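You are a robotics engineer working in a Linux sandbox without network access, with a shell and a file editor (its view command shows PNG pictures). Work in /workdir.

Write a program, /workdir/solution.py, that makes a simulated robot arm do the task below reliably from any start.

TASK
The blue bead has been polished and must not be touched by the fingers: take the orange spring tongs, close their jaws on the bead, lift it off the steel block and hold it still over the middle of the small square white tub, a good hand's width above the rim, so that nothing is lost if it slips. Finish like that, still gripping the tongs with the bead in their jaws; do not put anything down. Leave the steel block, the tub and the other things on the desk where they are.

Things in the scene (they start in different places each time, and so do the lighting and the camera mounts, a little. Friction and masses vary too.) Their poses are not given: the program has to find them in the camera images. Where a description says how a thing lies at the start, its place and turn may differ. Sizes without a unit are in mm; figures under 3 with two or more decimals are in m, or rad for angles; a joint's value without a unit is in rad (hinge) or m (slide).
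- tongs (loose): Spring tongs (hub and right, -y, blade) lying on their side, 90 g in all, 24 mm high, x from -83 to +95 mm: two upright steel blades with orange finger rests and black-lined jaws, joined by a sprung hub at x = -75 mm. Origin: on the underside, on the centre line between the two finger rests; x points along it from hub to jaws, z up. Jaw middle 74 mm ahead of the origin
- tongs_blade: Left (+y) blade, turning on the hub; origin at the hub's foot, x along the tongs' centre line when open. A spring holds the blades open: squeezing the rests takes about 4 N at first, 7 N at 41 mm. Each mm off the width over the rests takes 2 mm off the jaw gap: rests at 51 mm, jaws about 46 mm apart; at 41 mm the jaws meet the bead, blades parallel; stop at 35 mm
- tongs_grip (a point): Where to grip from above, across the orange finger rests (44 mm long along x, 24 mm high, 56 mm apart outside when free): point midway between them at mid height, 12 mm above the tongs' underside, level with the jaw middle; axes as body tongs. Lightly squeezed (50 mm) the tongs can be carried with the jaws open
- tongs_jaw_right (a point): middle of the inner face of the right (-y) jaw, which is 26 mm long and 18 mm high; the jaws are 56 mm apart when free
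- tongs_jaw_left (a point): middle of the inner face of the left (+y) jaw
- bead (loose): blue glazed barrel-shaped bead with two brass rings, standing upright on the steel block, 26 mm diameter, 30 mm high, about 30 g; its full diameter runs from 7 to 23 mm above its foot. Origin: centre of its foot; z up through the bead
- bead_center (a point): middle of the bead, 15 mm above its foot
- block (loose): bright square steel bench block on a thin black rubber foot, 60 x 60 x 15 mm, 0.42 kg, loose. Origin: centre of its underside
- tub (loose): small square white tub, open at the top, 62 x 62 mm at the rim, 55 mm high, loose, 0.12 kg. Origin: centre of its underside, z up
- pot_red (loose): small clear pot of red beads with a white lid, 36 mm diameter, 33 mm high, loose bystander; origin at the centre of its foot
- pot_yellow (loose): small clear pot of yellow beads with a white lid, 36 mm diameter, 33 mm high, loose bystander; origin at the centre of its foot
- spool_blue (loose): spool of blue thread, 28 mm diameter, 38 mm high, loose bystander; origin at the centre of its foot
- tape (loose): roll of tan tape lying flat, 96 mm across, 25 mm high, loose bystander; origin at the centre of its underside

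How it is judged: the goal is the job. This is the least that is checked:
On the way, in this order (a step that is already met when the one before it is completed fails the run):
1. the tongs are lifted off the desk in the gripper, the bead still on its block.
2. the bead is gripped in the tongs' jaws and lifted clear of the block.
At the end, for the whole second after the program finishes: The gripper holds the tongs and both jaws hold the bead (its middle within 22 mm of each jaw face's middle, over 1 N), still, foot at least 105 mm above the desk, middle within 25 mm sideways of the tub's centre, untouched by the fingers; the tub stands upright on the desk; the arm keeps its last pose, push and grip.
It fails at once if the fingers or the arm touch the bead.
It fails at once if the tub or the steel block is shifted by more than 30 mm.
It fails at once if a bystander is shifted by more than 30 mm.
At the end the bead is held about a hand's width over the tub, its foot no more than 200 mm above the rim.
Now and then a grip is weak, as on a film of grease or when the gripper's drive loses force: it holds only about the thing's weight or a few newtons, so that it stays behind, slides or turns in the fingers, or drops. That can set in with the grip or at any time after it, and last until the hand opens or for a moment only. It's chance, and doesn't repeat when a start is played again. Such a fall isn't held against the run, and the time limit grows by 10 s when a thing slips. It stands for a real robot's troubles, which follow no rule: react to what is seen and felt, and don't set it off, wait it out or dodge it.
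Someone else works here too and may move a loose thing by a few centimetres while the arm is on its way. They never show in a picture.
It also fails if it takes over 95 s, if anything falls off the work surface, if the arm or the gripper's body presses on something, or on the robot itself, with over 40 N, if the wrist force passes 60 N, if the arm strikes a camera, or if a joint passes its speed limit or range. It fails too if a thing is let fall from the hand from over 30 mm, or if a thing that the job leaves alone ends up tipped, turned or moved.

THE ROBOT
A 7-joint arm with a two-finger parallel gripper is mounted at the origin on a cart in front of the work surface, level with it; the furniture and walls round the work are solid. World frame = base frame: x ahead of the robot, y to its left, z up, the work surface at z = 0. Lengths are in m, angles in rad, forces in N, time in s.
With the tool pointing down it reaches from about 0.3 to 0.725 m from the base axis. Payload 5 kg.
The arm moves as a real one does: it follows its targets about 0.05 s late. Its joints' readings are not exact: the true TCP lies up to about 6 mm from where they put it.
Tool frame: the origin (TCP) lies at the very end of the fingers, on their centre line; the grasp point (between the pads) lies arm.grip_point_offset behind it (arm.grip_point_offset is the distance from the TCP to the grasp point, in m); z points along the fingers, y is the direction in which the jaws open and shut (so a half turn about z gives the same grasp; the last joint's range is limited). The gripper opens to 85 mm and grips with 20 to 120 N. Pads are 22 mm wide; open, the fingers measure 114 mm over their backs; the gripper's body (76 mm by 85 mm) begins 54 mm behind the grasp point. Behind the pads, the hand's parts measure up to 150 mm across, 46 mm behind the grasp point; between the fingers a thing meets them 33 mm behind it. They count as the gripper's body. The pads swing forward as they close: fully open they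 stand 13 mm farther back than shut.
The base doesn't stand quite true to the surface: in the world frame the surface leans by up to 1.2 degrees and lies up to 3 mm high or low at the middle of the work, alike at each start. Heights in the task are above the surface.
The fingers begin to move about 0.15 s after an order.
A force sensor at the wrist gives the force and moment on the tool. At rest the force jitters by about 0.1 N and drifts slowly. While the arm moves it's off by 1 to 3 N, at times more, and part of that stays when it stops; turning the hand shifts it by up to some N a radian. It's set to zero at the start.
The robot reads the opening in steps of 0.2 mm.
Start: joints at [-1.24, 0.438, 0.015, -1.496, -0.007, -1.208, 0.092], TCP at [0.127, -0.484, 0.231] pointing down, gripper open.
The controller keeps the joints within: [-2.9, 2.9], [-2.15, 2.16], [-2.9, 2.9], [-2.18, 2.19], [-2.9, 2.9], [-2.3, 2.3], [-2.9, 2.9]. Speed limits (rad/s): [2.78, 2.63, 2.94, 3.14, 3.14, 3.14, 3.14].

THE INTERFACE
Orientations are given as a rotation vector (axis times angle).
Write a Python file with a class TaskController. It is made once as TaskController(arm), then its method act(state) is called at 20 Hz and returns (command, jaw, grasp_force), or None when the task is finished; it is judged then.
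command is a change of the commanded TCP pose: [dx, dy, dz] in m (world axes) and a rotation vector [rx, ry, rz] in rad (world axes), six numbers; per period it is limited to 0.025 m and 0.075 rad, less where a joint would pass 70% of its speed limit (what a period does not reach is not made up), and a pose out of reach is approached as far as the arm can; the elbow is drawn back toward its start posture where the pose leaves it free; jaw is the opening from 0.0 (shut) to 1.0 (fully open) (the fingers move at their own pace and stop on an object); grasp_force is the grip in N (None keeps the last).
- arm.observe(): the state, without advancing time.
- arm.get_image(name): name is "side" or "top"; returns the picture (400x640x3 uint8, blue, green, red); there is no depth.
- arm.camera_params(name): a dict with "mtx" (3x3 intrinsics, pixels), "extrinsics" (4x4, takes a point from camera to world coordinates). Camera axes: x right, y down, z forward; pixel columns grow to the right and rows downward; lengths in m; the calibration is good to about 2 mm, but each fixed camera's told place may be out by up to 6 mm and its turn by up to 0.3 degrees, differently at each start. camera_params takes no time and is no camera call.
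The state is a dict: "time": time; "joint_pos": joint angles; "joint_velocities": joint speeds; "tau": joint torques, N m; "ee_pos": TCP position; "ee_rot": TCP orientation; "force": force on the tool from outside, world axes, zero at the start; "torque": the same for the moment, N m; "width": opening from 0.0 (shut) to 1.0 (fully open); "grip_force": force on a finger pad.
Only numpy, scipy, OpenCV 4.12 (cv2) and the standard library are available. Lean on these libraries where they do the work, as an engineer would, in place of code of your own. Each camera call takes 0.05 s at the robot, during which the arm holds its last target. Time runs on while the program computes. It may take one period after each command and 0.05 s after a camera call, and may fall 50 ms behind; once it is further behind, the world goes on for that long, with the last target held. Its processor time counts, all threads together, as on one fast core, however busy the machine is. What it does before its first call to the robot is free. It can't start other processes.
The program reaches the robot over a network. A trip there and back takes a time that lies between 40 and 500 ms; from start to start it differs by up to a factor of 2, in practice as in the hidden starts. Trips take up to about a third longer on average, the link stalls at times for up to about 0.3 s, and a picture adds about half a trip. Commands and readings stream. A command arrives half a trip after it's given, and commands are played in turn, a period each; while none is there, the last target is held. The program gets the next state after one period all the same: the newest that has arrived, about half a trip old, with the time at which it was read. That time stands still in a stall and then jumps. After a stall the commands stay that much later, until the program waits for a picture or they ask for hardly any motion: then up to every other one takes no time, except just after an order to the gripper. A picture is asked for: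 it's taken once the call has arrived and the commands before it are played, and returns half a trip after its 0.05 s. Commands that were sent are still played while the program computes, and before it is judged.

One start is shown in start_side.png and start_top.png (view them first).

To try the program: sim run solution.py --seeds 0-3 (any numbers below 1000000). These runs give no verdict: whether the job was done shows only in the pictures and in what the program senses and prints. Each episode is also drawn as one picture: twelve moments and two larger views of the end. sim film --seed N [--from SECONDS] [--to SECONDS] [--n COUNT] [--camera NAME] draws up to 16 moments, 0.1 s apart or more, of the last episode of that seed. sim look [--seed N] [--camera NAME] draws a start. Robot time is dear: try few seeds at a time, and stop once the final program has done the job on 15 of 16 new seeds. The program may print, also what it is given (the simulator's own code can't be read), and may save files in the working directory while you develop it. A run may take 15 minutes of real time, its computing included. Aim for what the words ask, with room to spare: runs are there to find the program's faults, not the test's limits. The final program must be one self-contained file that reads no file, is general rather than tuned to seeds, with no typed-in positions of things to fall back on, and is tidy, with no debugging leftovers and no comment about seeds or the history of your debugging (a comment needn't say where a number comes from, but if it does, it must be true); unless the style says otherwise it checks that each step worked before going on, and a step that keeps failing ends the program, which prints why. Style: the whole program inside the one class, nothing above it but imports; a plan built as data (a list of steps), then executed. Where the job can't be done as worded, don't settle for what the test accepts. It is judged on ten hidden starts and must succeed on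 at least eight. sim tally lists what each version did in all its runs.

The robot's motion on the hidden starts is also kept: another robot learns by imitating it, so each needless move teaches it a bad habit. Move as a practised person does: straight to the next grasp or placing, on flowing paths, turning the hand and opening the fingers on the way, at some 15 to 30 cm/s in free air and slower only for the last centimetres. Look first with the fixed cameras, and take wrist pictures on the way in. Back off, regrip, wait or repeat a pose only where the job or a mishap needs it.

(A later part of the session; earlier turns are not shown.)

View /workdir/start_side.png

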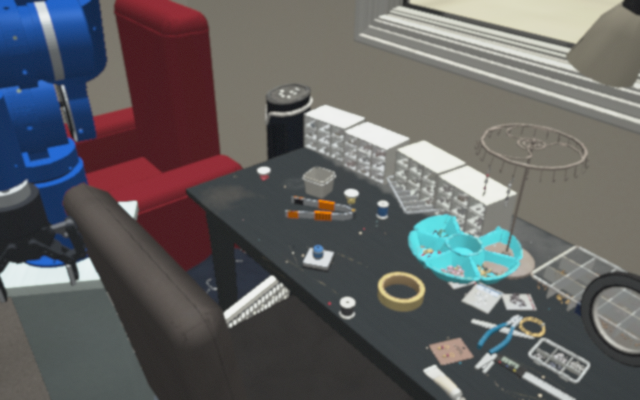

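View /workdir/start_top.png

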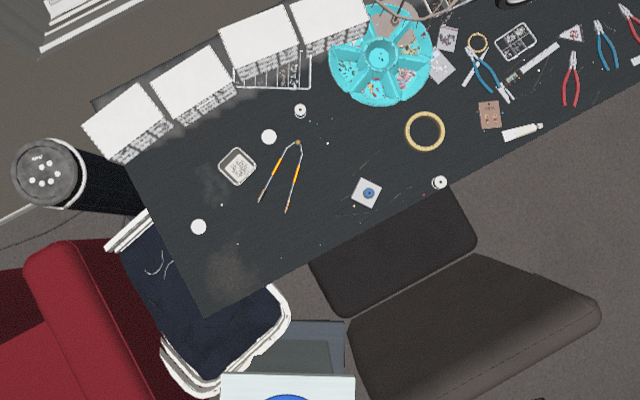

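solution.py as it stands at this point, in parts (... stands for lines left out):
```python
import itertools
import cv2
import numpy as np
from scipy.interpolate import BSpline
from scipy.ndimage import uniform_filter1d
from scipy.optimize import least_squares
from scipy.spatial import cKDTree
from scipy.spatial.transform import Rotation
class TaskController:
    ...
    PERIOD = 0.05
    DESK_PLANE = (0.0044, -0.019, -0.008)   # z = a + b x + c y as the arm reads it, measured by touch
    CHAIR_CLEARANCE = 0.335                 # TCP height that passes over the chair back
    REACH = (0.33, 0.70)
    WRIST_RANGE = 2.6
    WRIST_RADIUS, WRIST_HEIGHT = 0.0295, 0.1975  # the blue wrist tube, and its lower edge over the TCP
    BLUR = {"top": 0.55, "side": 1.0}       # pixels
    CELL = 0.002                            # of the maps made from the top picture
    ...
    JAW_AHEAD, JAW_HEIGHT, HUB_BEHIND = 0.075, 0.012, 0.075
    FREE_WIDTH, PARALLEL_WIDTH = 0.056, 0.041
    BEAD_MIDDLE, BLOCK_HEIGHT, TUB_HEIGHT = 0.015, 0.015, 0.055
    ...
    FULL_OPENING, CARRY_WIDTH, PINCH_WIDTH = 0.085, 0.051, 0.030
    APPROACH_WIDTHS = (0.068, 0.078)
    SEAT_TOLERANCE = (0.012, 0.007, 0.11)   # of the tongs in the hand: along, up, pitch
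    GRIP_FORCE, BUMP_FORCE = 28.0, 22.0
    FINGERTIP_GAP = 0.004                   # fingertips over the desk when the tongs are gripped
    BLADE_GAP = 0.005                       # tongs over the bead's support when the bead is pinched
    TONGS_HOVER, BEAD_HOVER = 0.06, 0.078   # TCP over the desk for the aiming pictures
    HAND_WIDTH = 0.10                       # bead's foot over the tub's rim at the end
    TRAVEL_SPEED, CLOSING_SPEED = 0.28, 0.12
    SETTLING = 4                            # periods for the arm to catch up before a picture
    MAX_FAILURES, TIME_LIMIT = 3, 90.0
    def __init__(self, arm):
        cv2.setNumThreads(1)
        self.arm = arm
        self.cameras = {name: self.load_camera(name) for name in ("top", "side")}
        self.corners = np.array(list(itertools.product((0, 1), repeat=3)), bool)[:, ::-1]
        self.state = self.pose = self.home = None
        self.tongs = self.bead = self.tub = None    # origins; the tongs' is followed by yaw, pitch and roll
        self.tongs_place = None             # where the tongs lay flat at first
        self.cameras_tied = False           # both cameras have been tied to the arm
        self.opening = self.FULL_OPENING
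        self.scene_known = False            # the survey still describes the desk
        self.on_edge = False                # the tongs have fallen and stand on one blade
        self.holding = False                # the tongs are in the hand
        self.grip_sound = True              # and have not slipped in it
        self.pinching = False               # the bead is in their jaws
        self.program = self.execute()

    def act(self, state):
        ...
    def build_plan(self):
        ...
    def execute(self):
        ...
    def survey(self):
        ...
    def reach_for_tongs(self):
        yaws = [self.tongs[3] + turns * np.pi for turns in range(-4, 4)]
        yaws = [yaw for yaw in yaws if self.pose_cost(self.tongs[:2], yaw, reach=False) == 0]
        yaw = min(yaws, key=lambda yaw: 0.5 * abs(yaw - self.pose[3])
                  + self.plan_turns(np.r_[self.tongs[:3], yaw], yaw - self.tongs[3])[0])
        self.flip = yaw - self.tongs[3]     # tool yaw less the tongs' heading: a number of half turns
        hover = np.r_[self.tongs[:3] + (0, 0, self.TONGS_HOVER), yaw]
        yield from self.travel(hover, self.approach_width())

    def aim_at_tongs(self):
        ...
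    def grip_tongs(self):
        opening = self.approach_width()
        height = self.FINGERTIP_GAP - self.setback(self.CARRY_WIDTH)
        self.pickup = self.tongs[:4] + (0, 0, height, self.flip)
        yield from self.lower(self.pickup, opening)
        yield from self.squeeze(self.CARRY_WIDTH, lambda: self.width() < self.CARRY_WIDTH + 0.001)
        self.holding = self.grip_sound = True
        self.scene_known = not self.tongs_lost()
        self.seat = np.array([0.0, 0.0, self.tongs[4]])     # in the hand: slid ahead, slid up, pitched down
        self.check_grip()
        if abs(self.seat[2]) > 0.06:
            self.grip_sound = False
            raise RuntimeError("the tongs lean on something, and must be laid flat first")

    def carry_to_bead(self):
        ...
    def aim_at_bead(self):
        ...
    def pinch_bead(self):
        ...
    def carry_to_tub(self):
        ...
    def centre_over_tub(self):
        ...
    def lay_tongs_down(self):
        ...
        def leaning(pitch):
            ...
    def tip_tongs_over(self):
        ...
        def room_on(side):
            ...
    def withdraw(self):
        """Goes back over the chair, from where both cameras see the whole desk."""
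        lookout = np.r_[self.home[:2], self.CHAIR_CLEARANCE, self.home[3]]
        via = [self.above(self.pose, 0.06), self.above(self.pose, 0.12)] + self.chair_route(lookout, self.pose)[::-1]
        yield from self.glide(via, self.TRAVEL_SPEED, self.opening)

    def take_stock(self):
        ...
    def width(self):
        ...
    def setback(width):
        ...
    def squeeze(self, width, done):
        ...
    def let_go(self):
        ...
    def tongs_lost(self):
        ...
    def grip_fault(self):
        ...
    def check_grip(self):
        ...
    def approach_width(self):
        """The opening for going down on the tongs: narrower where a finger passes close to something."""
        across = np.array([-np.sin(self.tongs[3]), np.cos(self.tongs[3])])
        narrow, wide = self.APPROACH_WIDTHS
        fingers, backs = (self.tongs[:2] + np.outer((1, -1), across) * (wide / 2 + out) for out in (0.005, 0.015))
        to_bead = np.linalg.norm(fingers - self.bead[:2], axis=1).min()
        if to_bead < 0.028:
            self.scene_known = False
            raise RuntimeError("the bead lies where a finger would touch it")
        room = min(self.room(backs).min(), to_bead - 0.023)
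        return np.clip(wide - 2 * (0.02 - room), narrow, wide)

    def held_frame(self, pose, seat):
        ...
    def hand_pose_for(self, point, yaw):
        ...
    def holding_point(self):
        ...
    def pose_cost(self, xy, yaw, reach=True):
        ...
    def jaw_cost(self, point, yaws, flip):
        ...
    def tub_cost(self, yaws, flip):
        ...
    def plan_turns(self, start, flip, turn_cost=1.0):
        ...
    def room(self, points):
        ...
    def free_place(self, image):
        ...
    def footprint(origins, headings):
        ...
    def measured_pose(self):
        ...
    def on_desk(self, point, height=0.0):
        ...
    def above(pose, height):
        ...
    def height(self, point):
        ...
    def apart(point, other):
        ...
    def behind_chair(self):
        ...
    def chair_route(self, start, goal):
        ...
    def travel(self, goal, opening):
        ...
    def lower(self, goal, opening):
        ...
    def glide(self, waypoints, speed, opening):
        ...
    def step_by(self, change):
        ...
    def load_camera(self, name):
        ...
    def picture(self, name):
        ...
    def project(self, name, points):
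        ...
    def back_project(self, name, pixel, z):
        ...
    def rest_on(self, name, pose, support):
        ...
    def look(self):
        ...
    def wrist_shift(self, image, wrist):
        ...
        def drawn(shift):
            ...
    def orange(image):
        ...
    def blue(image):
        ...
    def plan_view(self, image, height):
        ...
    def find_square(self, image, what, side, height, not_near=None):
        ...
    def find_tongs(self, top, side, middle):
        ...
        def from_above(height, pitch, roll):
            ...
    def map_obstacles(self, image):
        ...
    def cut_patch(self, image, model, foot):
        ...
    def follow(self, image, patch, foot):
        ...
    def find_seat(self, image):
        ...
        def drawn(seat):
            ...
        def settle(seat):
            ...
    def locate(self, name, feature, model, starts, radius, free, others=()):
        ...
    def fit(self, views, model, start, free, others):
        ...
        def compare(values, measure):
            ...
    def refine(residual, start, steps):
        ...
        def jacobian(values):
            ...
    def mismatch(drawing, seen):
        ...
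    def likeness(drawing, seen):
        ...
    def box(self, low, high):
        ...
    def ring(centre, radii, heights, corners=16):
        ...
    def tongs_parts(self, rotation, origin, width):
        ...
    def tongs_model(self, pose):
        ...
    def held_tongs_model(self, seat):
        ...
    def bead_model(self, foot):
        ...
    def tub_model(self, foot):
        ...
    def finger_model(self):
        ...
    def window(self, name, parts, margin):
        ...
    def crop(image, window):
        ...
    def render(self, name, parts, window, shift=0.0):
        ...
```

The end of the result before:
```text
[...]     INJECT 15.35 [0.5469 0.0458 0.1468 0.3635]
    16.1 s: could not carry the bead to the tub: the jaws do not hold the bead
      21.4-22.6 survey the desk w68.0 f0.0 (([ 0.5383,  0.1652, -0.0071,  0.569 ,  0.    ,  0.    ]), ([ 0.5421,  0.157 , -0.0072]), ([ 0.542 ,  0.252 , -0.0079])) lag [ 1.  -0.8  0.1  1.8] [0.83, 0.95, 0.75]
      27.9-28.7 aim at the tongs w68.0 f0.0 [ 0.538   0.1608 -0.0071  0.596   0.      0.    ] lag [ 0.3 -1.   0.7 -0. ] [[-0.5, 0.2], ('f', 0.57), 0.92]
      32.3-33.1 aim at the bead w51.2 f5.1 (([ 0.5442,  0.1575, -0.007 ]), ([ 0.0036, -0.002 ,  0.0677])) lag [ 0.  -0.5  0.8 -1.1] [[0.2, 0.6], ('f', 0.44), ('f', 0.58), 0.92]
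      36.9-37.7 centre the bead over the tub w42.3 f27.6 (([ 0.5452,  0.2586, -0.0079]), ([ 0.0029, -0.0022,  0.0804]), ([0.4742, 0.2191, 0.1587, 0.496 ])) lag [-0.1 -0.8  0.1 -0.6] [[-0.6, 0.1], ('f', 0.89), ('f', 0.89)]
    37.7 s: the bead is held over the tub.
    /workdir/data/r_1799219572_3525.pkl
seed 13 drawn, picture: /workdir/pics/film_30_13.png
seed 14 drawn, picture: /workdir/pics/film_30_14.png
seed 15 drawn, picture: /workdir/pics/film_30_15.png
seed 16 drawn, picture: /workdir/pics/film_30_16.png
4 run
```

```bash
cd /workdir; python3 - <<'E'
s=open('/workdir/solution.py').read()
def rep(a,b):
    global s
    assert a in s,a
    s=s.replace(a,b)
rep("yield from self.glide(via, self.TRAVEL_SPEED, self.opening)","yield from self.glide(via, self.TRAVEL_SPEED, self.APPROACH_WIDTHS[0])")
rep("""        room = min(self.room(backs).min(), to_bead - 0.023)
""","""        to_block = np.linalg.norm(backs - self.block[:2], axis=1).min()
        room = min(self.room(backs).min(), to_bead - 0.023, to_block - 0.036)
""")
i=s.index("        self.state = self.pose = self.home = None");j=s.index("        self.program = self.execute()")
s=s[:i]+'''        self.state = None
        self.pose = self.home = None        # commanded now, and at the start
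        self.seen_pose = None               # measured at the last side picture
        self.opening = self.FULL_OPENING

        self.tongs = None                   # origin, yaw, pitch and roll where they lie
        self.tongs_place = None             # origin and yaw where they lay at first
        self.bead = self.block = self.tub = None    # the middles of their feet
        self.support = None                 # height of what the bead stands on
        self.obstacles = self.furniture = None
        self.bead_patch = self.tub_patch = self.bead_bias = self.surveyed_blue = None
        self.pickup = None                  # the pose in which the tongs were gripped
        self.flip = None                    # tool yaw less the tongs' heading: a number of half turns
        self.seat = None                    # the tongs in the hand: slid ahead, slid up, pitched down

        self.cameras_tied = False           # both cameras have been tied to the arm
        self.scene_known = False            # the survey still describes the desk
        self.on_edge = False                # the tongs have fallen and stand on one blade
        self.holding = False                # the tongs are in the hand
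        self.grip_sound = True              # and sit as they should
        self.pinching = False               # their jaws have been closed on the bead
'''+s[j:]
rep("     # tool yaw less the tongs' heading: a number of half turns\n        hover","\n        hover")
rep("     # in the hand: slid ahead, slid up, pitched down\n","\n")
open('/workdir/solution.py','w').write(s)
E
cat > edge.py <<'E'

class TaskController(TaskController):
    def carry_to_bead(s):
        if hasattr(s, 'did'):
            yield from super().carry_to_bead(); return
        s.did = True
        yield from s.glide([s.above(s.pose, .10)], .2, s.CARRY_WIDTH)
        h = s.pose[3] - s.flip; ax = np.array([np.cos(h), np.sin(h), 0]); ax = ax * (1 if np.cross(ax, [0, 0, 1])[:2] @ s.pose[:2] < 0 else -1)
        for _ in range(40): yield np.r_[0, 0, 0, ax * 1.05 / 40]
        for _ in range(20): yield np.r_[0, 0, -.0018, 0, 0, 0]
        s.opening = .066
        for _ in range(20): yield np.zeros(6)
        for _ in range(20): yield np.r_[0, 0, .0018, 0, 0, 0]
        for _ in range(40): yield np.r_[0, 0, 0, -ax * 1.05 / 40]
        s.holding = s.scene_known = False
        raise RuntimeError('test drop')
E
cat solution.py devtail.py edge.py > iE.py; mv data/r_* old; sim run iE.py --seeds 100-101 | sed 's/array//g' | grep -v -e printed: | cut -c1-200; cat solution.py
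```

```text
seed 100: ran (38.8 s, 2.02 s of it while the program computed)
  peaks (forces smoothed over 0.04 s; joint_speed as a share of its limit): {'wrist_N': 24.19, 'joint_speed': 0.73}
      0.0-1.0 survey the desk w85.1 f0.0 (([ 0.5931, -0.1276, -0.0058,  4.3759,  0.    ,  0.    ]), ([0.5455, 0.123 , 0.0081]), ([ 0.65  , -0.286 , -0.0057])) lag [-0.   0.  -0.  -0.1] [0.94, 0.95, 0.
      5.0-5.8 aim at the tongs w78.0 f0.0 [ 0.5932 -0.1187 -0.0059  4.3816  0.      0.    ] lag [ 0.5 -1.3  1.4  0.2] [[0.4, 1.4], ('f', 1.0), 0.95]
    16.3 s: could not carry the tongs to the bead: test drop
      19.7-20.9 survey the desk w68.0 f0.0 (([ 0.6143, -0.1257, -0.0063,  4.3361,  0.    ,  0.    ]), ([0.5453, 0.1302, 0.008 ]), ([ 0.65  , -0.278 , -0.0057])) lag [ 0.3 -4.3 -3.7 -5.1] [0.94, 0.95, 
      25.3-26.1 aim at the tongs w78.0 f0.0 [ 0.6048 -0.1217 -0.0063  4.3448  0.      0.    ] lag [ 1.1 -3.6 -2.9 -3.9] [[4.4, 0.0], ('f', 1.0), 0.96]
    29.6 s: could not carry the tongs to the bead: the hand has met something
    32.1 s: could not lay the tongs down: the tongs are not to be seen in the fingers
    34.7 s: could not lay the tongs down: the tongs are not to be seen in the fingers
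    36.0 s: could not lay the tongs down: the tongs are not to be seen in the fingers
    Giving up: failed to lay the tongs down 3 times.
    /workdir/data/r_1799219654_3609.pkl
seed 101: ran (40.3 s, 1.52 s of it while the program computed)
  peaks (forces smoothed over 0.04 s; joint_speed as a share of its limit): {'wrist_N': 10.16, 'joint_speed': 0.21}
      0.0-1.1 survey the desk w85.1 f0.0 (([ 0.6148, -0.0608, -0.0068,  6.1111,  0.    ,  0.    ]), ([ 0.6367, -0.213 ,  0.009 ]), ([ 0.612 ,  0.29  , -0.0095])) lag [-0.  0. -0. -0.] [0.95, 0.96, 0.9
      5.3-6.2 aim at the tongs w78.0 f0.0 [ 0.6137 -0.0624 -0.0068  6.107   0.      0.    ] lag [ 0.1 -1.1  0.8 -0.2] [[0.5, -0.4], ('f', 0.66), 0.99]
    16.8 s: could not carry the tongs to the bead: test drop
      20.4-21.7 survey the desk w68.0 f0.0 (([ 0.6113, -0.0457, -0.0068,  6.0706,  0.    ,  0.    ]), ([ 0.6353, -0.2143,  0.009 ]), ([ 0.61  ,  0.288 , -0.0095])) lag [ 1.  -0.5  0.   1.6] [0.95, 0.9
      26.3-27.1 aim at the tongs w78.0 f0.0 [ 0.6129 -0.0466 -0.0069  6.0684  0.      0.    ] lag [ 0.2 -0.6  0.7  0.4] [[-0.5, -0.1], ('f', 0.6), 0.99]
      31.0-31.8 aim at the bead w51.0 f4.3 (([ 0.6352, -0.215 ,  0.0091]), ([-0.0021, -0.0014,  0.0278])) lag [-0.7 -1.1 -0.  -1.6] [[0.4, 0.7], ('f', 0.62), ('f', 0.95), 0.96]
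      36.7-37.6 centre the bead over the tub w40.4 f27.9 (([ 0.612 ,  0.2921, -0.0095]), ([-0.0032, -0.0006,  0.0747]), ([ 0.5393,  0.3055,  0.1538, -0.2148])) lag [ 0.1 -0.3  0.8  0. ] [[-0.4, 0.1], 
    37.6 s: the bead is held over the tub.
    /workdir/data/r_1799219655_3610.pkl
seed 100 drawn, picture: /workdir/pics/film_32_100.png
seed 101 drawn, picture: /workdir/pics/film_32_101.png
2 run
import itertools

import cv2
import numpy as np
from scipy.interpolate import BSpline
from scipy.ndimage import uniform_filter1d
from scipy.optimize import least_squares
from scipy.spatial import cKDTree
from scipy.spatial.transform import Rotation


class TaskController:
    """Takes the tongs, pinches the bead with them and holds it over the tub.

    Both cameras survey the desk. From then on the arm hides the work from the top camera, so
    each grasp is aimed with one side picture, in which the robot's own wrist ties that camera
    to the arm. A pose is (x, y, z, yaw) with the tool pointing down; units are m, rad, N and s.
    """

    # The work cell
    PERIOD = 0.05
    DESK_PLANE = (0.0044, -0.019, -0.008)   # z = a + b x + c y as the arm reads it, measured by touch
    CHAIR_CLEARANCE = 0.335                 # TCP height that passes over the chair back
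    REACH = (0.33, 0.70)
    WRIST_RANGE = 2.6
    WRIST_RADIUS, WRIST_HEIGHT = 0.0295, 0.1975  # the blue wrist tube, and its lower edge over the TCP
    BLUR = {"top": 0.55, "side": 1.0}       # pixels
    CELL = 0.002                            # of the maps made from the top picture

    # The things
    JAW_AHEAD, JAW_HEIGHT, HUB_BEHIND = 0.075, 0.012, 0.075
    FREE_WIDTH, PARALLEL_WIDTH = 0.056, 0.041
    BEAD_MIDDLE, BLOCK_HEIGHT, TUB_HEIGHT = 0.015, 0.015, 0.055

    # The handling
    FULL_OPENING, CARRY_WIDTH, PINCH_WIDTH = 0.085, 0.051, 0.030
    APPROACH_WIDTHS = (0.068, 0.078)
    SEAT_TOLERANCE = (0.012, 0.007, 0.11)   # of the tongs in the hand: along, up, pitch
    GRIP_FORCE, BUMP_FORCE = 28.0, 22.0
    FINGERTIP_GAP = 0.004                   # fingertips over the desk when the tongs are gripped
    BLADE_GAP = 0.005                       # tongs over the bead's support when the bead is pinched
    TONGS_HOVER, BEAD_HOVER = 0.06, 0.078   # TCP over the desk for the aiming pictures
    HAND_WIDTH = 0.10                       # bead's foot over the tub's rim at the end
    TRAVEL_SPEED, CLOSING_SPEED = 0.28, 0.12
    SETTLING = 4                            # periods for the arm to catch up before a picture
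    MAX_FAILURES, TIME_LIMIT = 3, 90.0

    def __init__(self, arm):
        cv2.setNumThreads(1)
        self.arm = arm
        self.cameras = {name: self.load_camera(name) for name in ("top", "side")}
        self.corners = np.array(list(itertools.product((0, 1), repeat=3)), bool)[:, ::-1]
        self.state = None
        self.pose = self.home = None        # commanded now, and at the start
        self.seen_pose = None               # measured at the last side picture
        self.opening = self.FULL_OPENING

        self.tongs = None                   # origin, yaw, pitch and roll where they lie
        self.tongs_place = None             # origin and yaw where they lay at first
        self.bead = self.block = self.tub = None    # the middles of their feet
        self.support = None                 # height of what the bead stands on
        self.obstacles = self.furniture = None
        self.bead_patch = self.tub_patch = self.bead_bias = self.surveyed_blue = None
        self.pickup = None                  # the pose in which the tongs were gripped
        self.flip = None                    # tool yaw less the tongs' heading: a number of half turns
        self.seat = None                    # the tongs in the hand: slid ahead, slid up, pitched down

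        self.cameras_tied = False           # both cameras have been tied to the arm
        self.scene_known = False            # the survey still describes the desk
        self.on_edge = False                # the tongs have fallen and stand on one blade
        self.holding = False                # the tongs are in the hand
        self.grip_sound = True              # and sit as they should
        self.pinching = False               # their jaws have been closed on the bead
        self.program = self.execute()

    def act(self, state):
        self.state = state
        command = next(self.program, None)
        if command is None:
            return None
        return command, self.opening / self.FULL_OPENING, self.GRIP_FORCE

    # ------------------------------------------------------------------ the plan

    def build_plan(self):
        """The steps that are left, given what is known and held."""
        survey = not self.scene_known
        lay_down = self.holding and (survey or not self.grip_sound)
        fetch = lay_down or not self.holding
        pinch = fetch or not self.pinching
        steps = [
            ("lay the tongs down", self.lay_tongs_down, lay_down),
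            ("tip the tongs over", self.tip_tongs_over, self.on_edge),
            ("clear the cameras' view", self.withdraw, self.on_edge or survey and not self.behind_chair()),
            ("survey the desk", self.survey, survey),
            ("reach for the tongs", self.reach_for_tongs, fetch),
            ("aim at the tongs", self.aim_at_tongs, fetch),
            ("grip the tongs", self.grip_tongs, fetch),
            ("carry the tongs to the bead", self.carry_to_bead, pinch),
            ("aim at the bead", self.aim_at_bead, pinch),
            ("pinch the bead", self.pinch_bead, pinch),
            ("carry the bead to the tub", self.carry_to_tub, True),
            ("centre the bead over the tub", self.centre_over_tub, True),
        ]
        return [(name, step) for name, step, needed in steps if needed]

    def execute(self):
        """Runs the plan. A step whose check fails raises RuntimeError, and the rest is planned anew."""
        self.pose = self.measured_pose()
        self.home = self.pose.copy()
        failures = {}
        plan = self.build_plan()
        while plan:
            name, step = plan.pop(0)
            try:
                yield from step() or ()
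            except RuntimeError as fault:
                print(f"{self.state['time']:.1f} s: could not {name}: {fault}")
                failures[name] = failures.get(name, 0) + 1
                if failures[name] >= self.MAX_FAILURES:
                    print(f"Giving up: failed to {name} {failures[name]} times.")
                    return
                if self.state["time"] > self.TIME_LIMIT:
                    print("Giving up: there is no time for another try.")
                    return
                yield from self.take_stock()
                plan = self.build_plan()
        print(f"{self.state['time']:.1f} s: the bead is held over the tub.")

    # ------------------------------------------------------------------ the steps

    def survey(self):
        """Finds the tongs, bead, tub and obstacles from above, and notes how the side camera shows them."""
        top, side = self.picture("top"), self.picture("side")
        middle = self.on_desk((np.mean(self.REACH), 0.0))
        self.block = self.find_square(top, "block", 0.057, self.BLOCK_HEIGHT)
        self.tub = self.find_square(top, "tub", 0.070, self.TUB_HEIGHT, not_near=self.block)
        bead, match = self.locate("top", self.blue(top), self.bead_model, [middle], 0.42, (0, 1))
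        if match < 0.6 or self.apart(bead, self.tub) < 0.03:
            raise RuntimeError("the bead is out of sight, or in the tub where the tongs cannot get it")
        self.support = self.BLOCK_HEIGHT if self.apart(bead, self.block) < 0.041 else 0.0
        self.bead = self.rest_on("top", bead, self.support)
        self.tongs = self.find_tongs(top, side, middle)
        self.map_obstacles(top)

        seen, match = self.locate("side", self.blue(side), self.bead_model, [self.bead], 0.02, (0, 1))
        if match < 0.6:
            raise RuntimeError("the side camera does not see the bead")
        if self.cameras_tied:
            self.bead_bias = self.bead - seen       # a toppled bead looks a little off from the side
        else:
            self.bead_bias = np.zeros(3)
            self.cameras["side"]["centre"] += self.project("side", seen) - self.project("side", self.bead)
        self.bead_patch = self.cut_patch(side, self.bead_model, self.bead)
        self.tub_patch = self.cut_patch(side, self.tub_model, self.tub)
        self.surveyed_blue = cv2.dilate(self.blue(side), np.ones((5, 5)))
        if abs(self.tongs[5]) > 0.8:
            self.on_edge = True
            raise RuntimeError("the tongs stand on one blade")
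        self.scene_known = True

    def reach_for_tongs(self):
        yaws = [self.tongs[3] + turns * np.pi for turns in range(-4, 4)]
        yaws = [yaw for yaw in yaws if self.pose_cost(self.tongs[:2], yaw, reach=False) == 0]
        yaw = min(yaws, key=lambda yaw: 0.5 * abs(yaw - self.pose[3])
                  + self.plan_turns(np.r_[self.tongs[:3], yaw], yaw - self.tongs[3])[0])
        self.flip = yaw - self.tongs[3]
        hover = np.r_[self.tongs[:3] + (0, 0, self.TONGS_HOVER), yaw]
        yield from self.travel(hover, self.approach_width())

    def aim_at_tongs(self):
        image = yield from self.look()
        others = self.finger_model() + self.tub_model(self.tub)
        starts = [self.tongs + (0, 0, 0, turn, 0, 0) for turn in np.arange(-0.75, 0.76, 0.15)]
        tongs, match = self.locate("side", self.orange(image), self.tongs_model, starts, 0.07, (0, 1, 3), others)
        if match < 0.8:
            self.scene_known = False
            raise RuntimeError("the tongs are not where they were")
        self.tongs = self.rest_on("side", tongs, self.height(self.tongs))
        if self.tongs_place is None:
            self.tongs_place = self.tongs[:4].copy()

    def grip_tongs(self):
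        opening = self.approach_width()
        height = self.FINGERTIP_GAP - self.setback(self.CARRY_WIDTH)
        self.pickup = self.tongs[:4] + (0, 0, height, self.flip)
        yield from self.lower(self.pickup, opening)
        yield from self.squeeze(self.CARRY_WIDTH, lambda: self.width() < self.CARRY_WIDTH + 0.001)
        self.holding = self.grip_sound = True
        self.scene_known = not self.tongs_lost()
        self.seat = np.array([0.0, 0.0, self.tongs[4]])
        self.check_grip()
        if abs(self.seat[2]) > 0.06:
            self.grip_sound = False
            raise RuntimeError("the tongs lean on something, and must be laid flat first")

    def carry_to_bead(self):
        yaw = self.plan_turns(self.pose, self.flip)[1]
        hover = self.hand_pose_for(self.bead, yaw)
        hover[2] = self.on_desk(hover, self.BEAD_HOVER)[2]
        yield from self.travel(hover, self.CARRY_WIDTH)

    def aim_at_bead(self):
        image = yield from self.look()
        self.check_grip()
        if not self.find_seat(image) or np.any(abs(self.seat) > self.SEAT_TOLERANCE):
            self.grip_sound = False
            raise RuntimeError("the tongs sit askew in the fingers")
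        guess = self.follow(image, self.bead_patch, self.bead)[0]
        others = self.finger_model() + self.held_tongs_model(self.seat) + self.tub_model(self.tub)
        bead, match = self.locate("side", self.blue(image), self.bead_model, [guess], 0.01, (0, 1), others)
        if match < 0.7:
            self.scene_known = False
            raise RuntimeError("the bead is not where it was")
        self.bead = self.rest_on("side", bead, self.support) + self.bead_bias

    def pinch_bead(self):
        yaw = self.plan_turns(self.pose, self.flip, turn_cost=3.0)[1]
        if abs(yaw - self.pose[3]) > 0.35:
            raise RuntimeError("there is no longer room for the tongs on this side of it")
        jaws = self.bead + (0, 0, self.BLADE_GAP + self.JAW_HEIGHT)
        yield from self.lower(self.hand_pose_for(jaws, yaw), self.CARRY_WIDTH)
        yield from self.squeeze(self.PINCH_WIDTH, lambda: self.state["grip_force"] > 0.6 * self.GRIP_FORCE)
        self.pinching = True
        self.check_grip()

    def carry_to_tub(self):
        yaws = self.pose[3] + np.arange(-3.2, 3.21, 0.1)
        yaw = yaws[np.argmin(abs(yaws - self.pose[3]) + self.tub_cost(yaws, self.flip))]
        goal = self.hand_pose_for(self.holding_point(), yaw)
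        rise = goal[2] - self.pose[2]
        halfway = self.above((self.pose + goal) / 2, rise / 2)
        yield from self.glide([self.above(self.pose, 0.4 * rise), self.above(self.pose, 0.85 * rise), halfway, goal],
< truncated lines 261-623 >
...def drawn(shift):
            return np.minimum(self.render("side", tube, window, shift) / 0.8, 1.0)
        shift = self.refine(lambda shift: (drawn(shift) - seen).ravel(), np.zeros(2), np.full(2, 0.5))
        return shift if self.likeness(drawn(shift), seen) > 0.9 else None

    # ------------------------------------------------------------------ finding things

    @staticmethod
    def orange(image):
        blue, green, red = cv2.split(image)
        return np.clip(np.minimum(red - green, green - blue) / 100.0, 0.0, 1.1)

    @staticmethod
    def blue(image):
        """High on the bead's sky blue, low on turquoise and on the arm's deeper blue."""
        blue, green, red = cv2.split(image)
        low, high = green - red, blue - green
        return np.clip((np.minimum(low, high) - 0.4 * abs(low - high)) / 50.0, 0.0, 1.1)

    def plan_view(self, image, height):
        """What stands out from the dark desk, as a map at this height, and the xy of the map's cells."""
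        x, y = np.meshgrid(np.arange(0.25, 0.92, self.CELL), np.arange(-0.42, 0.52, self.CELL), indexing="ij")
        z = self.DESK_PLANE[0] + self.DESK_PLANE[1] * x + self.DESK_PLANE[2] * y + height
        pixels = self.project("top", np.dstack([x, y, z])).astype(np.float32)
        value = cv2.remap(image.max(2), pixels, None, cv2.INTER_LINEAR)
        return value > np.median(value) + 35, np.dstack([x, y])

    def find_square(self, image, what, side, height, not_near=None):
        """Foot of the bright square of this side, seen at this height, that has dark desk round it."""
        bright, cells = self.plan_view(image, height)
        solid = cv2.morphologyEx(bright.astype(np.float32), cv2.MORPH_CLOSE, np.ones((3, 3)))
        scores = np.zeros_like(solid)
        for degrees in range(0, 90, 10):
            core, inner, outer = masks = np.zeros((3, 65, 65), np.float32)
            for mask, size in zip(masks, (side - 0.012, side, side + 0.014)):
                corners = cv2.boxPoints(((32, 32), (size / self.CELL - 1,) * 2, degrees))
                cv2.fillConvexPoly(mask, (16 * corners).round().astype(np.int32), 1, shift=4)
            rim, border = inner - core, outer - inner
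            kernel = (rim / rim.sum() + core / core.sum()) / 2 - border / border.sum()
            scores = np.maximum(scores, cv2.filter2D(solid, -1, kernel))
        scores[np.linalg.norm(cells, axis=2) > self.REACH[1] + 0.11] = 0.0
        if not_near is not None:
            scores[np.linalg.norm(cells - not_near[:2], axis=2) < 0.04] = 0.0
        best = np.unravel_index(scores.argmax(), scores.shape)
        if scores[best] < 0.4:
            raise RuntimeError(f"the {what} is not to be seen")
        return self.on_desk(cells[best])

    def find_tongs(self, top, side, middle):
        """The tongs' pose. After a fall they may stand on one blade, or lean on something."""
        views = {"top": self.orange(top), "side": self.orange(side)}

        def from_above(height, pitch, roll):
            starts = [np.r_[middle + (0, 0, height), turn, pitch, roll] for turn in np.arange(24) * np.pi / 12]
            pose, match = self.locate("top", views["top"], self.tongs_model, starts, 0.42, (0, 1, 3))
            return self.rest_on("top", pose, height), match
        tongs, match = from_above(0.0, 0.0, 0.0)
        if self.cameras_tied:
            starts = [self.rest_on("top", tongs, abs(0.07 * pitch)) + (0, 0, 0, 0, pitch, 0)
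                      for pitch in np.arange(-0.45, 0.46, 0.15)]
            if match < 0.85:
                starts.append(from_above(self.FREE_WIDTH / 2, -0.1, np.pi / 2)[0])
            fallen, match = max((self.fit(views, self.tongs_model, start, range(6), self.tub_model(self.tub))
                                 for start in starts), key=lambda fit: fit[1])
            if self.height(fallen) > 0.004 or abs(fallen[4]) > 0.06:
                tongs = fallen
                tongs[2] = max(tongs[2], self.on_desk(tongs)[2])
        if match < 0.7:
            raise RuntimeError("the tongs cannot be made out")
        return tongs

    def map_obstacles(self, image):
        """Maps all on the desk but the tongs, the tub and the bead's stand; the largest things count as tall."""
        bright, cells = self.plan_view(image, 0.025)
        stand, radius = (self.block, 0.047) if self.support else (self.bead, 0.018)
        bright &= np.linalg.norm(cells - stand[:2], axis=2) > radius
        bright &= np.linalg.norm(cells - self.tub[:2], axis=2) > 0.05
        bright = cv2.morphologyEx(bright.astype(np.uint8), cv2.MORPH_OPEN, np.ones((3, 3)))
        _, labels, stats, _ = cv2.connectedComponentsWithStats(bright)
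        edge = cv2.morphologyEx(bright, cv2.MORPH_GRADIENT, np.ones((3, 3))) & bright > 0
        area = stats[labels, cv2.CC_STAT_AREA] * self.CELL ** 2
        along = (cells - self.tongs[:2]) @ (1, 1j) * np.exp(-1j * self.tongs[3])
        edge &= (abs(along.real - 0.006) > 0.095) | (abs(along.imag) > 0.04)
        far_away = [[9.0, 9.0]]
        self.obstacles = cKDTree(np.r_[cells[edge & (area > 0.012 ** 2)], far_away])
        self.furniture = cKDTree(np.r_[cells[edge & (area > 0.1 ** 2)], far_away])

    def cut_patch(self, image, model, foot):
        """A thing's look in the side picture, and where the patch lies relative to its foot."""
        window = self.window("side", model(foot), 2)
        return self.crop(image, window), window[:2] - self.project("side", foot)

    def follow(self, image, patch, foot):
        """Where a thing stands now, within some centimetres of this foot, and how well its patch matches."""
        template, offset = patch
        span = np.array([28, 18])
        corner = (self.project("side", foot) + offset).round().astype(int) - span
        area = self.crop(image, (*corner, *(template.shape[1::-1] + 2 * span)))
        scores = cv2.matchTemplate(area, template, cv2.TM_CCOEFF_NORMED)
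        _, match, _, place = cv2.minMaxLoc(cv2.resize(scores, None, fx=5, fy=5, interpolation=cv2.INTER_CUBIC))
        pixel = corner + (np.array(place) - 2) / 5 - offset
        return self.rest_on("side", self.back_project("side", pixel, foot[2]), self.height(foot)), match

    def find_seat(self, image):
        """Measures how the tongs sit in the hand; False if they cannot be made out."""
        feature, fingers = self.orange(image), self.finger_model()
        window = self.window("side", self.held_tongs_model(self.seat), 25)
        seen = self.crop(feature, window)

        def drawn(seat):
            return self.render("side", self.held_tongs_model(seat) + fingers, window)

        def settle(seat):
            seat = self.refine(lambda seat: self.mismatch(drawn(seat), seen), seat, np.array([1e-3, 1e-3, 0.015]))
            return self.likeness(drawn(seat), seen), seat
        match, seat = settle(self.seat)
        if match < 0.9:
            starts = itertools.product((-0.008, 0.0, 0.008), (-0.012, -0.006, 0.0), np.arange(-0.9, 1.21, 0.15))
            match, seat = settle(np.array(max(starts, key=lambda seat: self.likeness(drawn(seat), seen))))
        if match > 0.8:
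            self.seat = seat
        return match > 0.8

    def locate(self, name, feature, model, starts, radius, free, others=()):
        """Slides each start pose's drawing over the feature picture, then fits the best one's free coordinates."""
        found = []
        for start in starts:
            parts = model(start)
            left, top, columns, rows = window = self.window(name, parts, 6)
            drawing = self.render(name, parts, window)
            kernel = drawing - cv2.GaussianBlur(drawing, (0, 0), 4.0)
            pixel = self.project(name, start)
            span = int(np.linalg.norm(self.project(name, start[:3] + (radius, 0, 0)) - pixel)) + 1
            area = self.crop(feature, (left - span, top - span, columns + 2 * span, rows + 2 * span))
            scores = cv2.matchTemplate(area, kernel / np.linalg.norm(kernel), cv2.TM_CCORR)
            _, score, _, place = cv2.minMaxLoc(scores)
            found.append((score, np.r_[self.back_project(name, pixel + place - span, start[2]), start[3:]]))
        found.sort(key=lambda item: -item[0])
        return max((self.fit({name: feature}, model, pose, free, others) for _, pose in found[:2]),
                   key=lambda fit: fit[1])

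    def fit(self, views, model, start, free, others):
        """Fits a model's free coordinates to the cameras' feature pictures; other things may hide parts of it."""
        pose, free = start.copy(), list(free)
        hiding = [(points, 0.0, 0.0) for points, _, _ in others]
        windows = {name: self.window(name, model(pose), 6) for name in views}
        seen = {name: self.crop(views[name], windows[name]) for name in views}

        def compare(values, measure):
            pose[free] = values
            parts = model(pose) + hiding
            return np.hstack([measure(self.render(name, parts, windows[name]), seen[name]) for name in views])
        steps = np.array([1e-3, 1.5e-3, 1e-3, 0.015, 0.015, 0.04])[free]
        values = self.refine(lambda values: compare(values, self.mismatch), pose[free], steps)
        return pose, compare(values, self.likeness).mean()

    @staticmethod
    def refine(residual, start, steps):
        """Least squares, with differences wide enough to see past the drawing's pixels."""
        def jacobian(values):
            return np.column_stack([(residual(values + step) - residual(values - step)) / (2 * step.sum())
                                    for step in np.diag(steps)])
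        start = np.array(start, float)
        return start + least_squares(lambda change: residual(start + change), np.zeros(len(start)),
                                     lambda change: jacobian(start + change), x_scale=4 * steps,
                                     ftol=3e-3, max_nfev=10).x

    @staticmethod
    def mismatch(drawing, seen):
        gain = np.clip(np.vdot(drawing, seen) / (np.vdot(drawing, drawing) + 1e-6), 0.6, 1.6)
        return (gain * drawing - seen).ravel()

    @staticmethod
    def likeness(drawing, seen):
        """Correlation of a drawing with the picture in and close round it."""
        near = cv2.dilate(drawing, np.ones((5, 5))) > 0.1
        return np.vdot(drawing, seen) / (np.linalg.norm(drawing) * np.linalg.norm(seen[near]) + 1e-6)

    # ------------------------------------------------------------------ models of things, and their drawing
    # A model is a list of upright convex parts: (points, with the upper face in their second half;
    # feature value of the sides; feature value of the upper face).

    def box(self, low, high):
        return np.where(self.corners, high, low) / 1000

    @staticmethod
    def ring(centre, radii, heights, corners=16):
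        angles = np.linspace(0, 2 * np.pi, corners, endpoint=False)
        return centre + np.vstack([np.c_[radius * np.cos(angles), radius * np.sin(angles), np.full(corners, z)]
                                   for radius, z in zip(np.broadcast_to(radii, len(heights)), heights)])

    def tongs_parts(self, rotation, origin, width):
        blade = [(self.box((-20.5, 15.2, 0), (20.5, 20.1, 23.5)), 0.8, 1.25),    # finger rest
                 (self.box((63.5, 18.6, 4), (88, 20.8, 21.4)), 0.8, 0.8),        # orange back of the jaw
                 (self.box((63.5, 14, 3), (88, 18.6, 21)), 0.0, 0.0),            # jaw
                 (self.box((22, 17, 3), (62, 19, 21)), 0.0, 0.0),                # steel
                 (self.box((-55, 16, 3), (-22, 18, 21)), 0.0, 0.0)]
        hub = np.array([-self.HUB_BEHIND, 0.0, 0.0])
        spread = Rotation.from_euler("z", (width - self.PARALLEL_WIDTH) / (2 * self.HUB_BEHIND)).as_matrix()
        parts = [(self.box((-79, -4, 0), (-71, 4, 24)), 0.0, 0.55)]              # brass hub
        for points, sides, face in blade:
            points = (points - hub) @ spread.T + hub
            parts += [(points, sides, face), (points * (1, -1, 1), sides, face)]
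        return [(points @ rotation.T + origin, sides, face) for points, sides, face in parts]

    def tongs_model(self, pose):
        lean = Rotation.from_rotvec((self.DESK_PLANE[2], -self.DESK_PLANE[1], 0.0))
        return self.tongs_parts((lean * Rotation.from_euler("ZYX", pose[3:])).as_matrix(), pose[:3], self.FREE_WIDTH)

    def held_tongs_model(self, seat):
        return self.tongs_parts(*self.held_frame(self.seen_pose, seat), self.width())

    def bead_model(self, foot):
        return [(self.ring(foot, (0.010, 0.012), (0.007, 0.020)), 0.5, 0.5),
                (self.ring(foot, 0.013, (0.020, 0.022)), 0.0, 0.0),              # brass ring
                (self.ring(foot, (0.0115, 0.009), (0.023, 0.030)), 0.8, 1.0)]

    def tub_model(self, foot):
        return [(self.ring(foot, (0.026, 0.034), (0.0, self.TUB_HEIGHT)), 0.0, 0.0)]

    def finger_model(self):
        half = 500 * self.width()
        finger = [self.box((-11.5, half, 0), (11.5, half + 8, 38)),
                  self.box((-12, half + 2, 33), (12, half + 16, 80))]
        rotation = Rotation.from_euler("z", self.seen_pose[3]).as_matrix()
        tips = self.seen_pose[:3] + (0, 0, self.setback(self.width()))
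        return [(points * (1, side, 1) @ rotation.T + tips, 0.0, 0.0) for points in finger for side in (1, -1)]

    def window(self, name, parts, margin):
        """(left, top, columns, rows) of the pixels round a model."""
        pixels = self.project(name, np.vstack([part[0] for part in parts]))
        low, high = np.floor(pixels.min(0)).astype(int) - margin, np.ceil(pixels.max(0)).astype(int) + margin
        return tuple(int(n) for n in (*low, *(high - low + 1)))

    @staticmethod
    def crop(image, window):
        left, top, columns, rows = window
        return cv2.warpAffine(image, np.float32([[1, 0, -left], [0, 1, -top]]), (columns, rows),
                              flags=cv2.INTER_NEAREST)

    def render(self, name, parts, window, shift=0.0):
        """Draws the parts, far ones first, as the camera would show them in the window."""
        left, top, columns, rows = window
        canvas = np.zeros((4 * rows, 4 * columns), np.uint8)
        eye = self.cameras[name]["position"]
        for points, sides, face in sorted(parts, key=lambda part: -np.hypot(*(part[0].mean(0) - eye)[:2]).round(5)):
            pixels = (4 * (self.project(name, points) + shift - (left, top)) + 1.5) * 16
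            pixels = pixels.round().astype(np.int32)
            cv2.fillConvexPoly(canvas, cv2.convexHull(pixels), 200 * sides, shift=4)
            if face != sides:
                cv2.fillConvexPoly(canvas, cv2.convexHull(pixels[len(pixels) // 2:]), 200 * face, shift=4)
        drawing = cv2.resize(canvas, (columns, rows), interpolation=cv2.INTER_AREA).astype(np.float32) / 200
        return cv2.GaussianBlur(drawing, (0, 0), self.BLUR[name])
```

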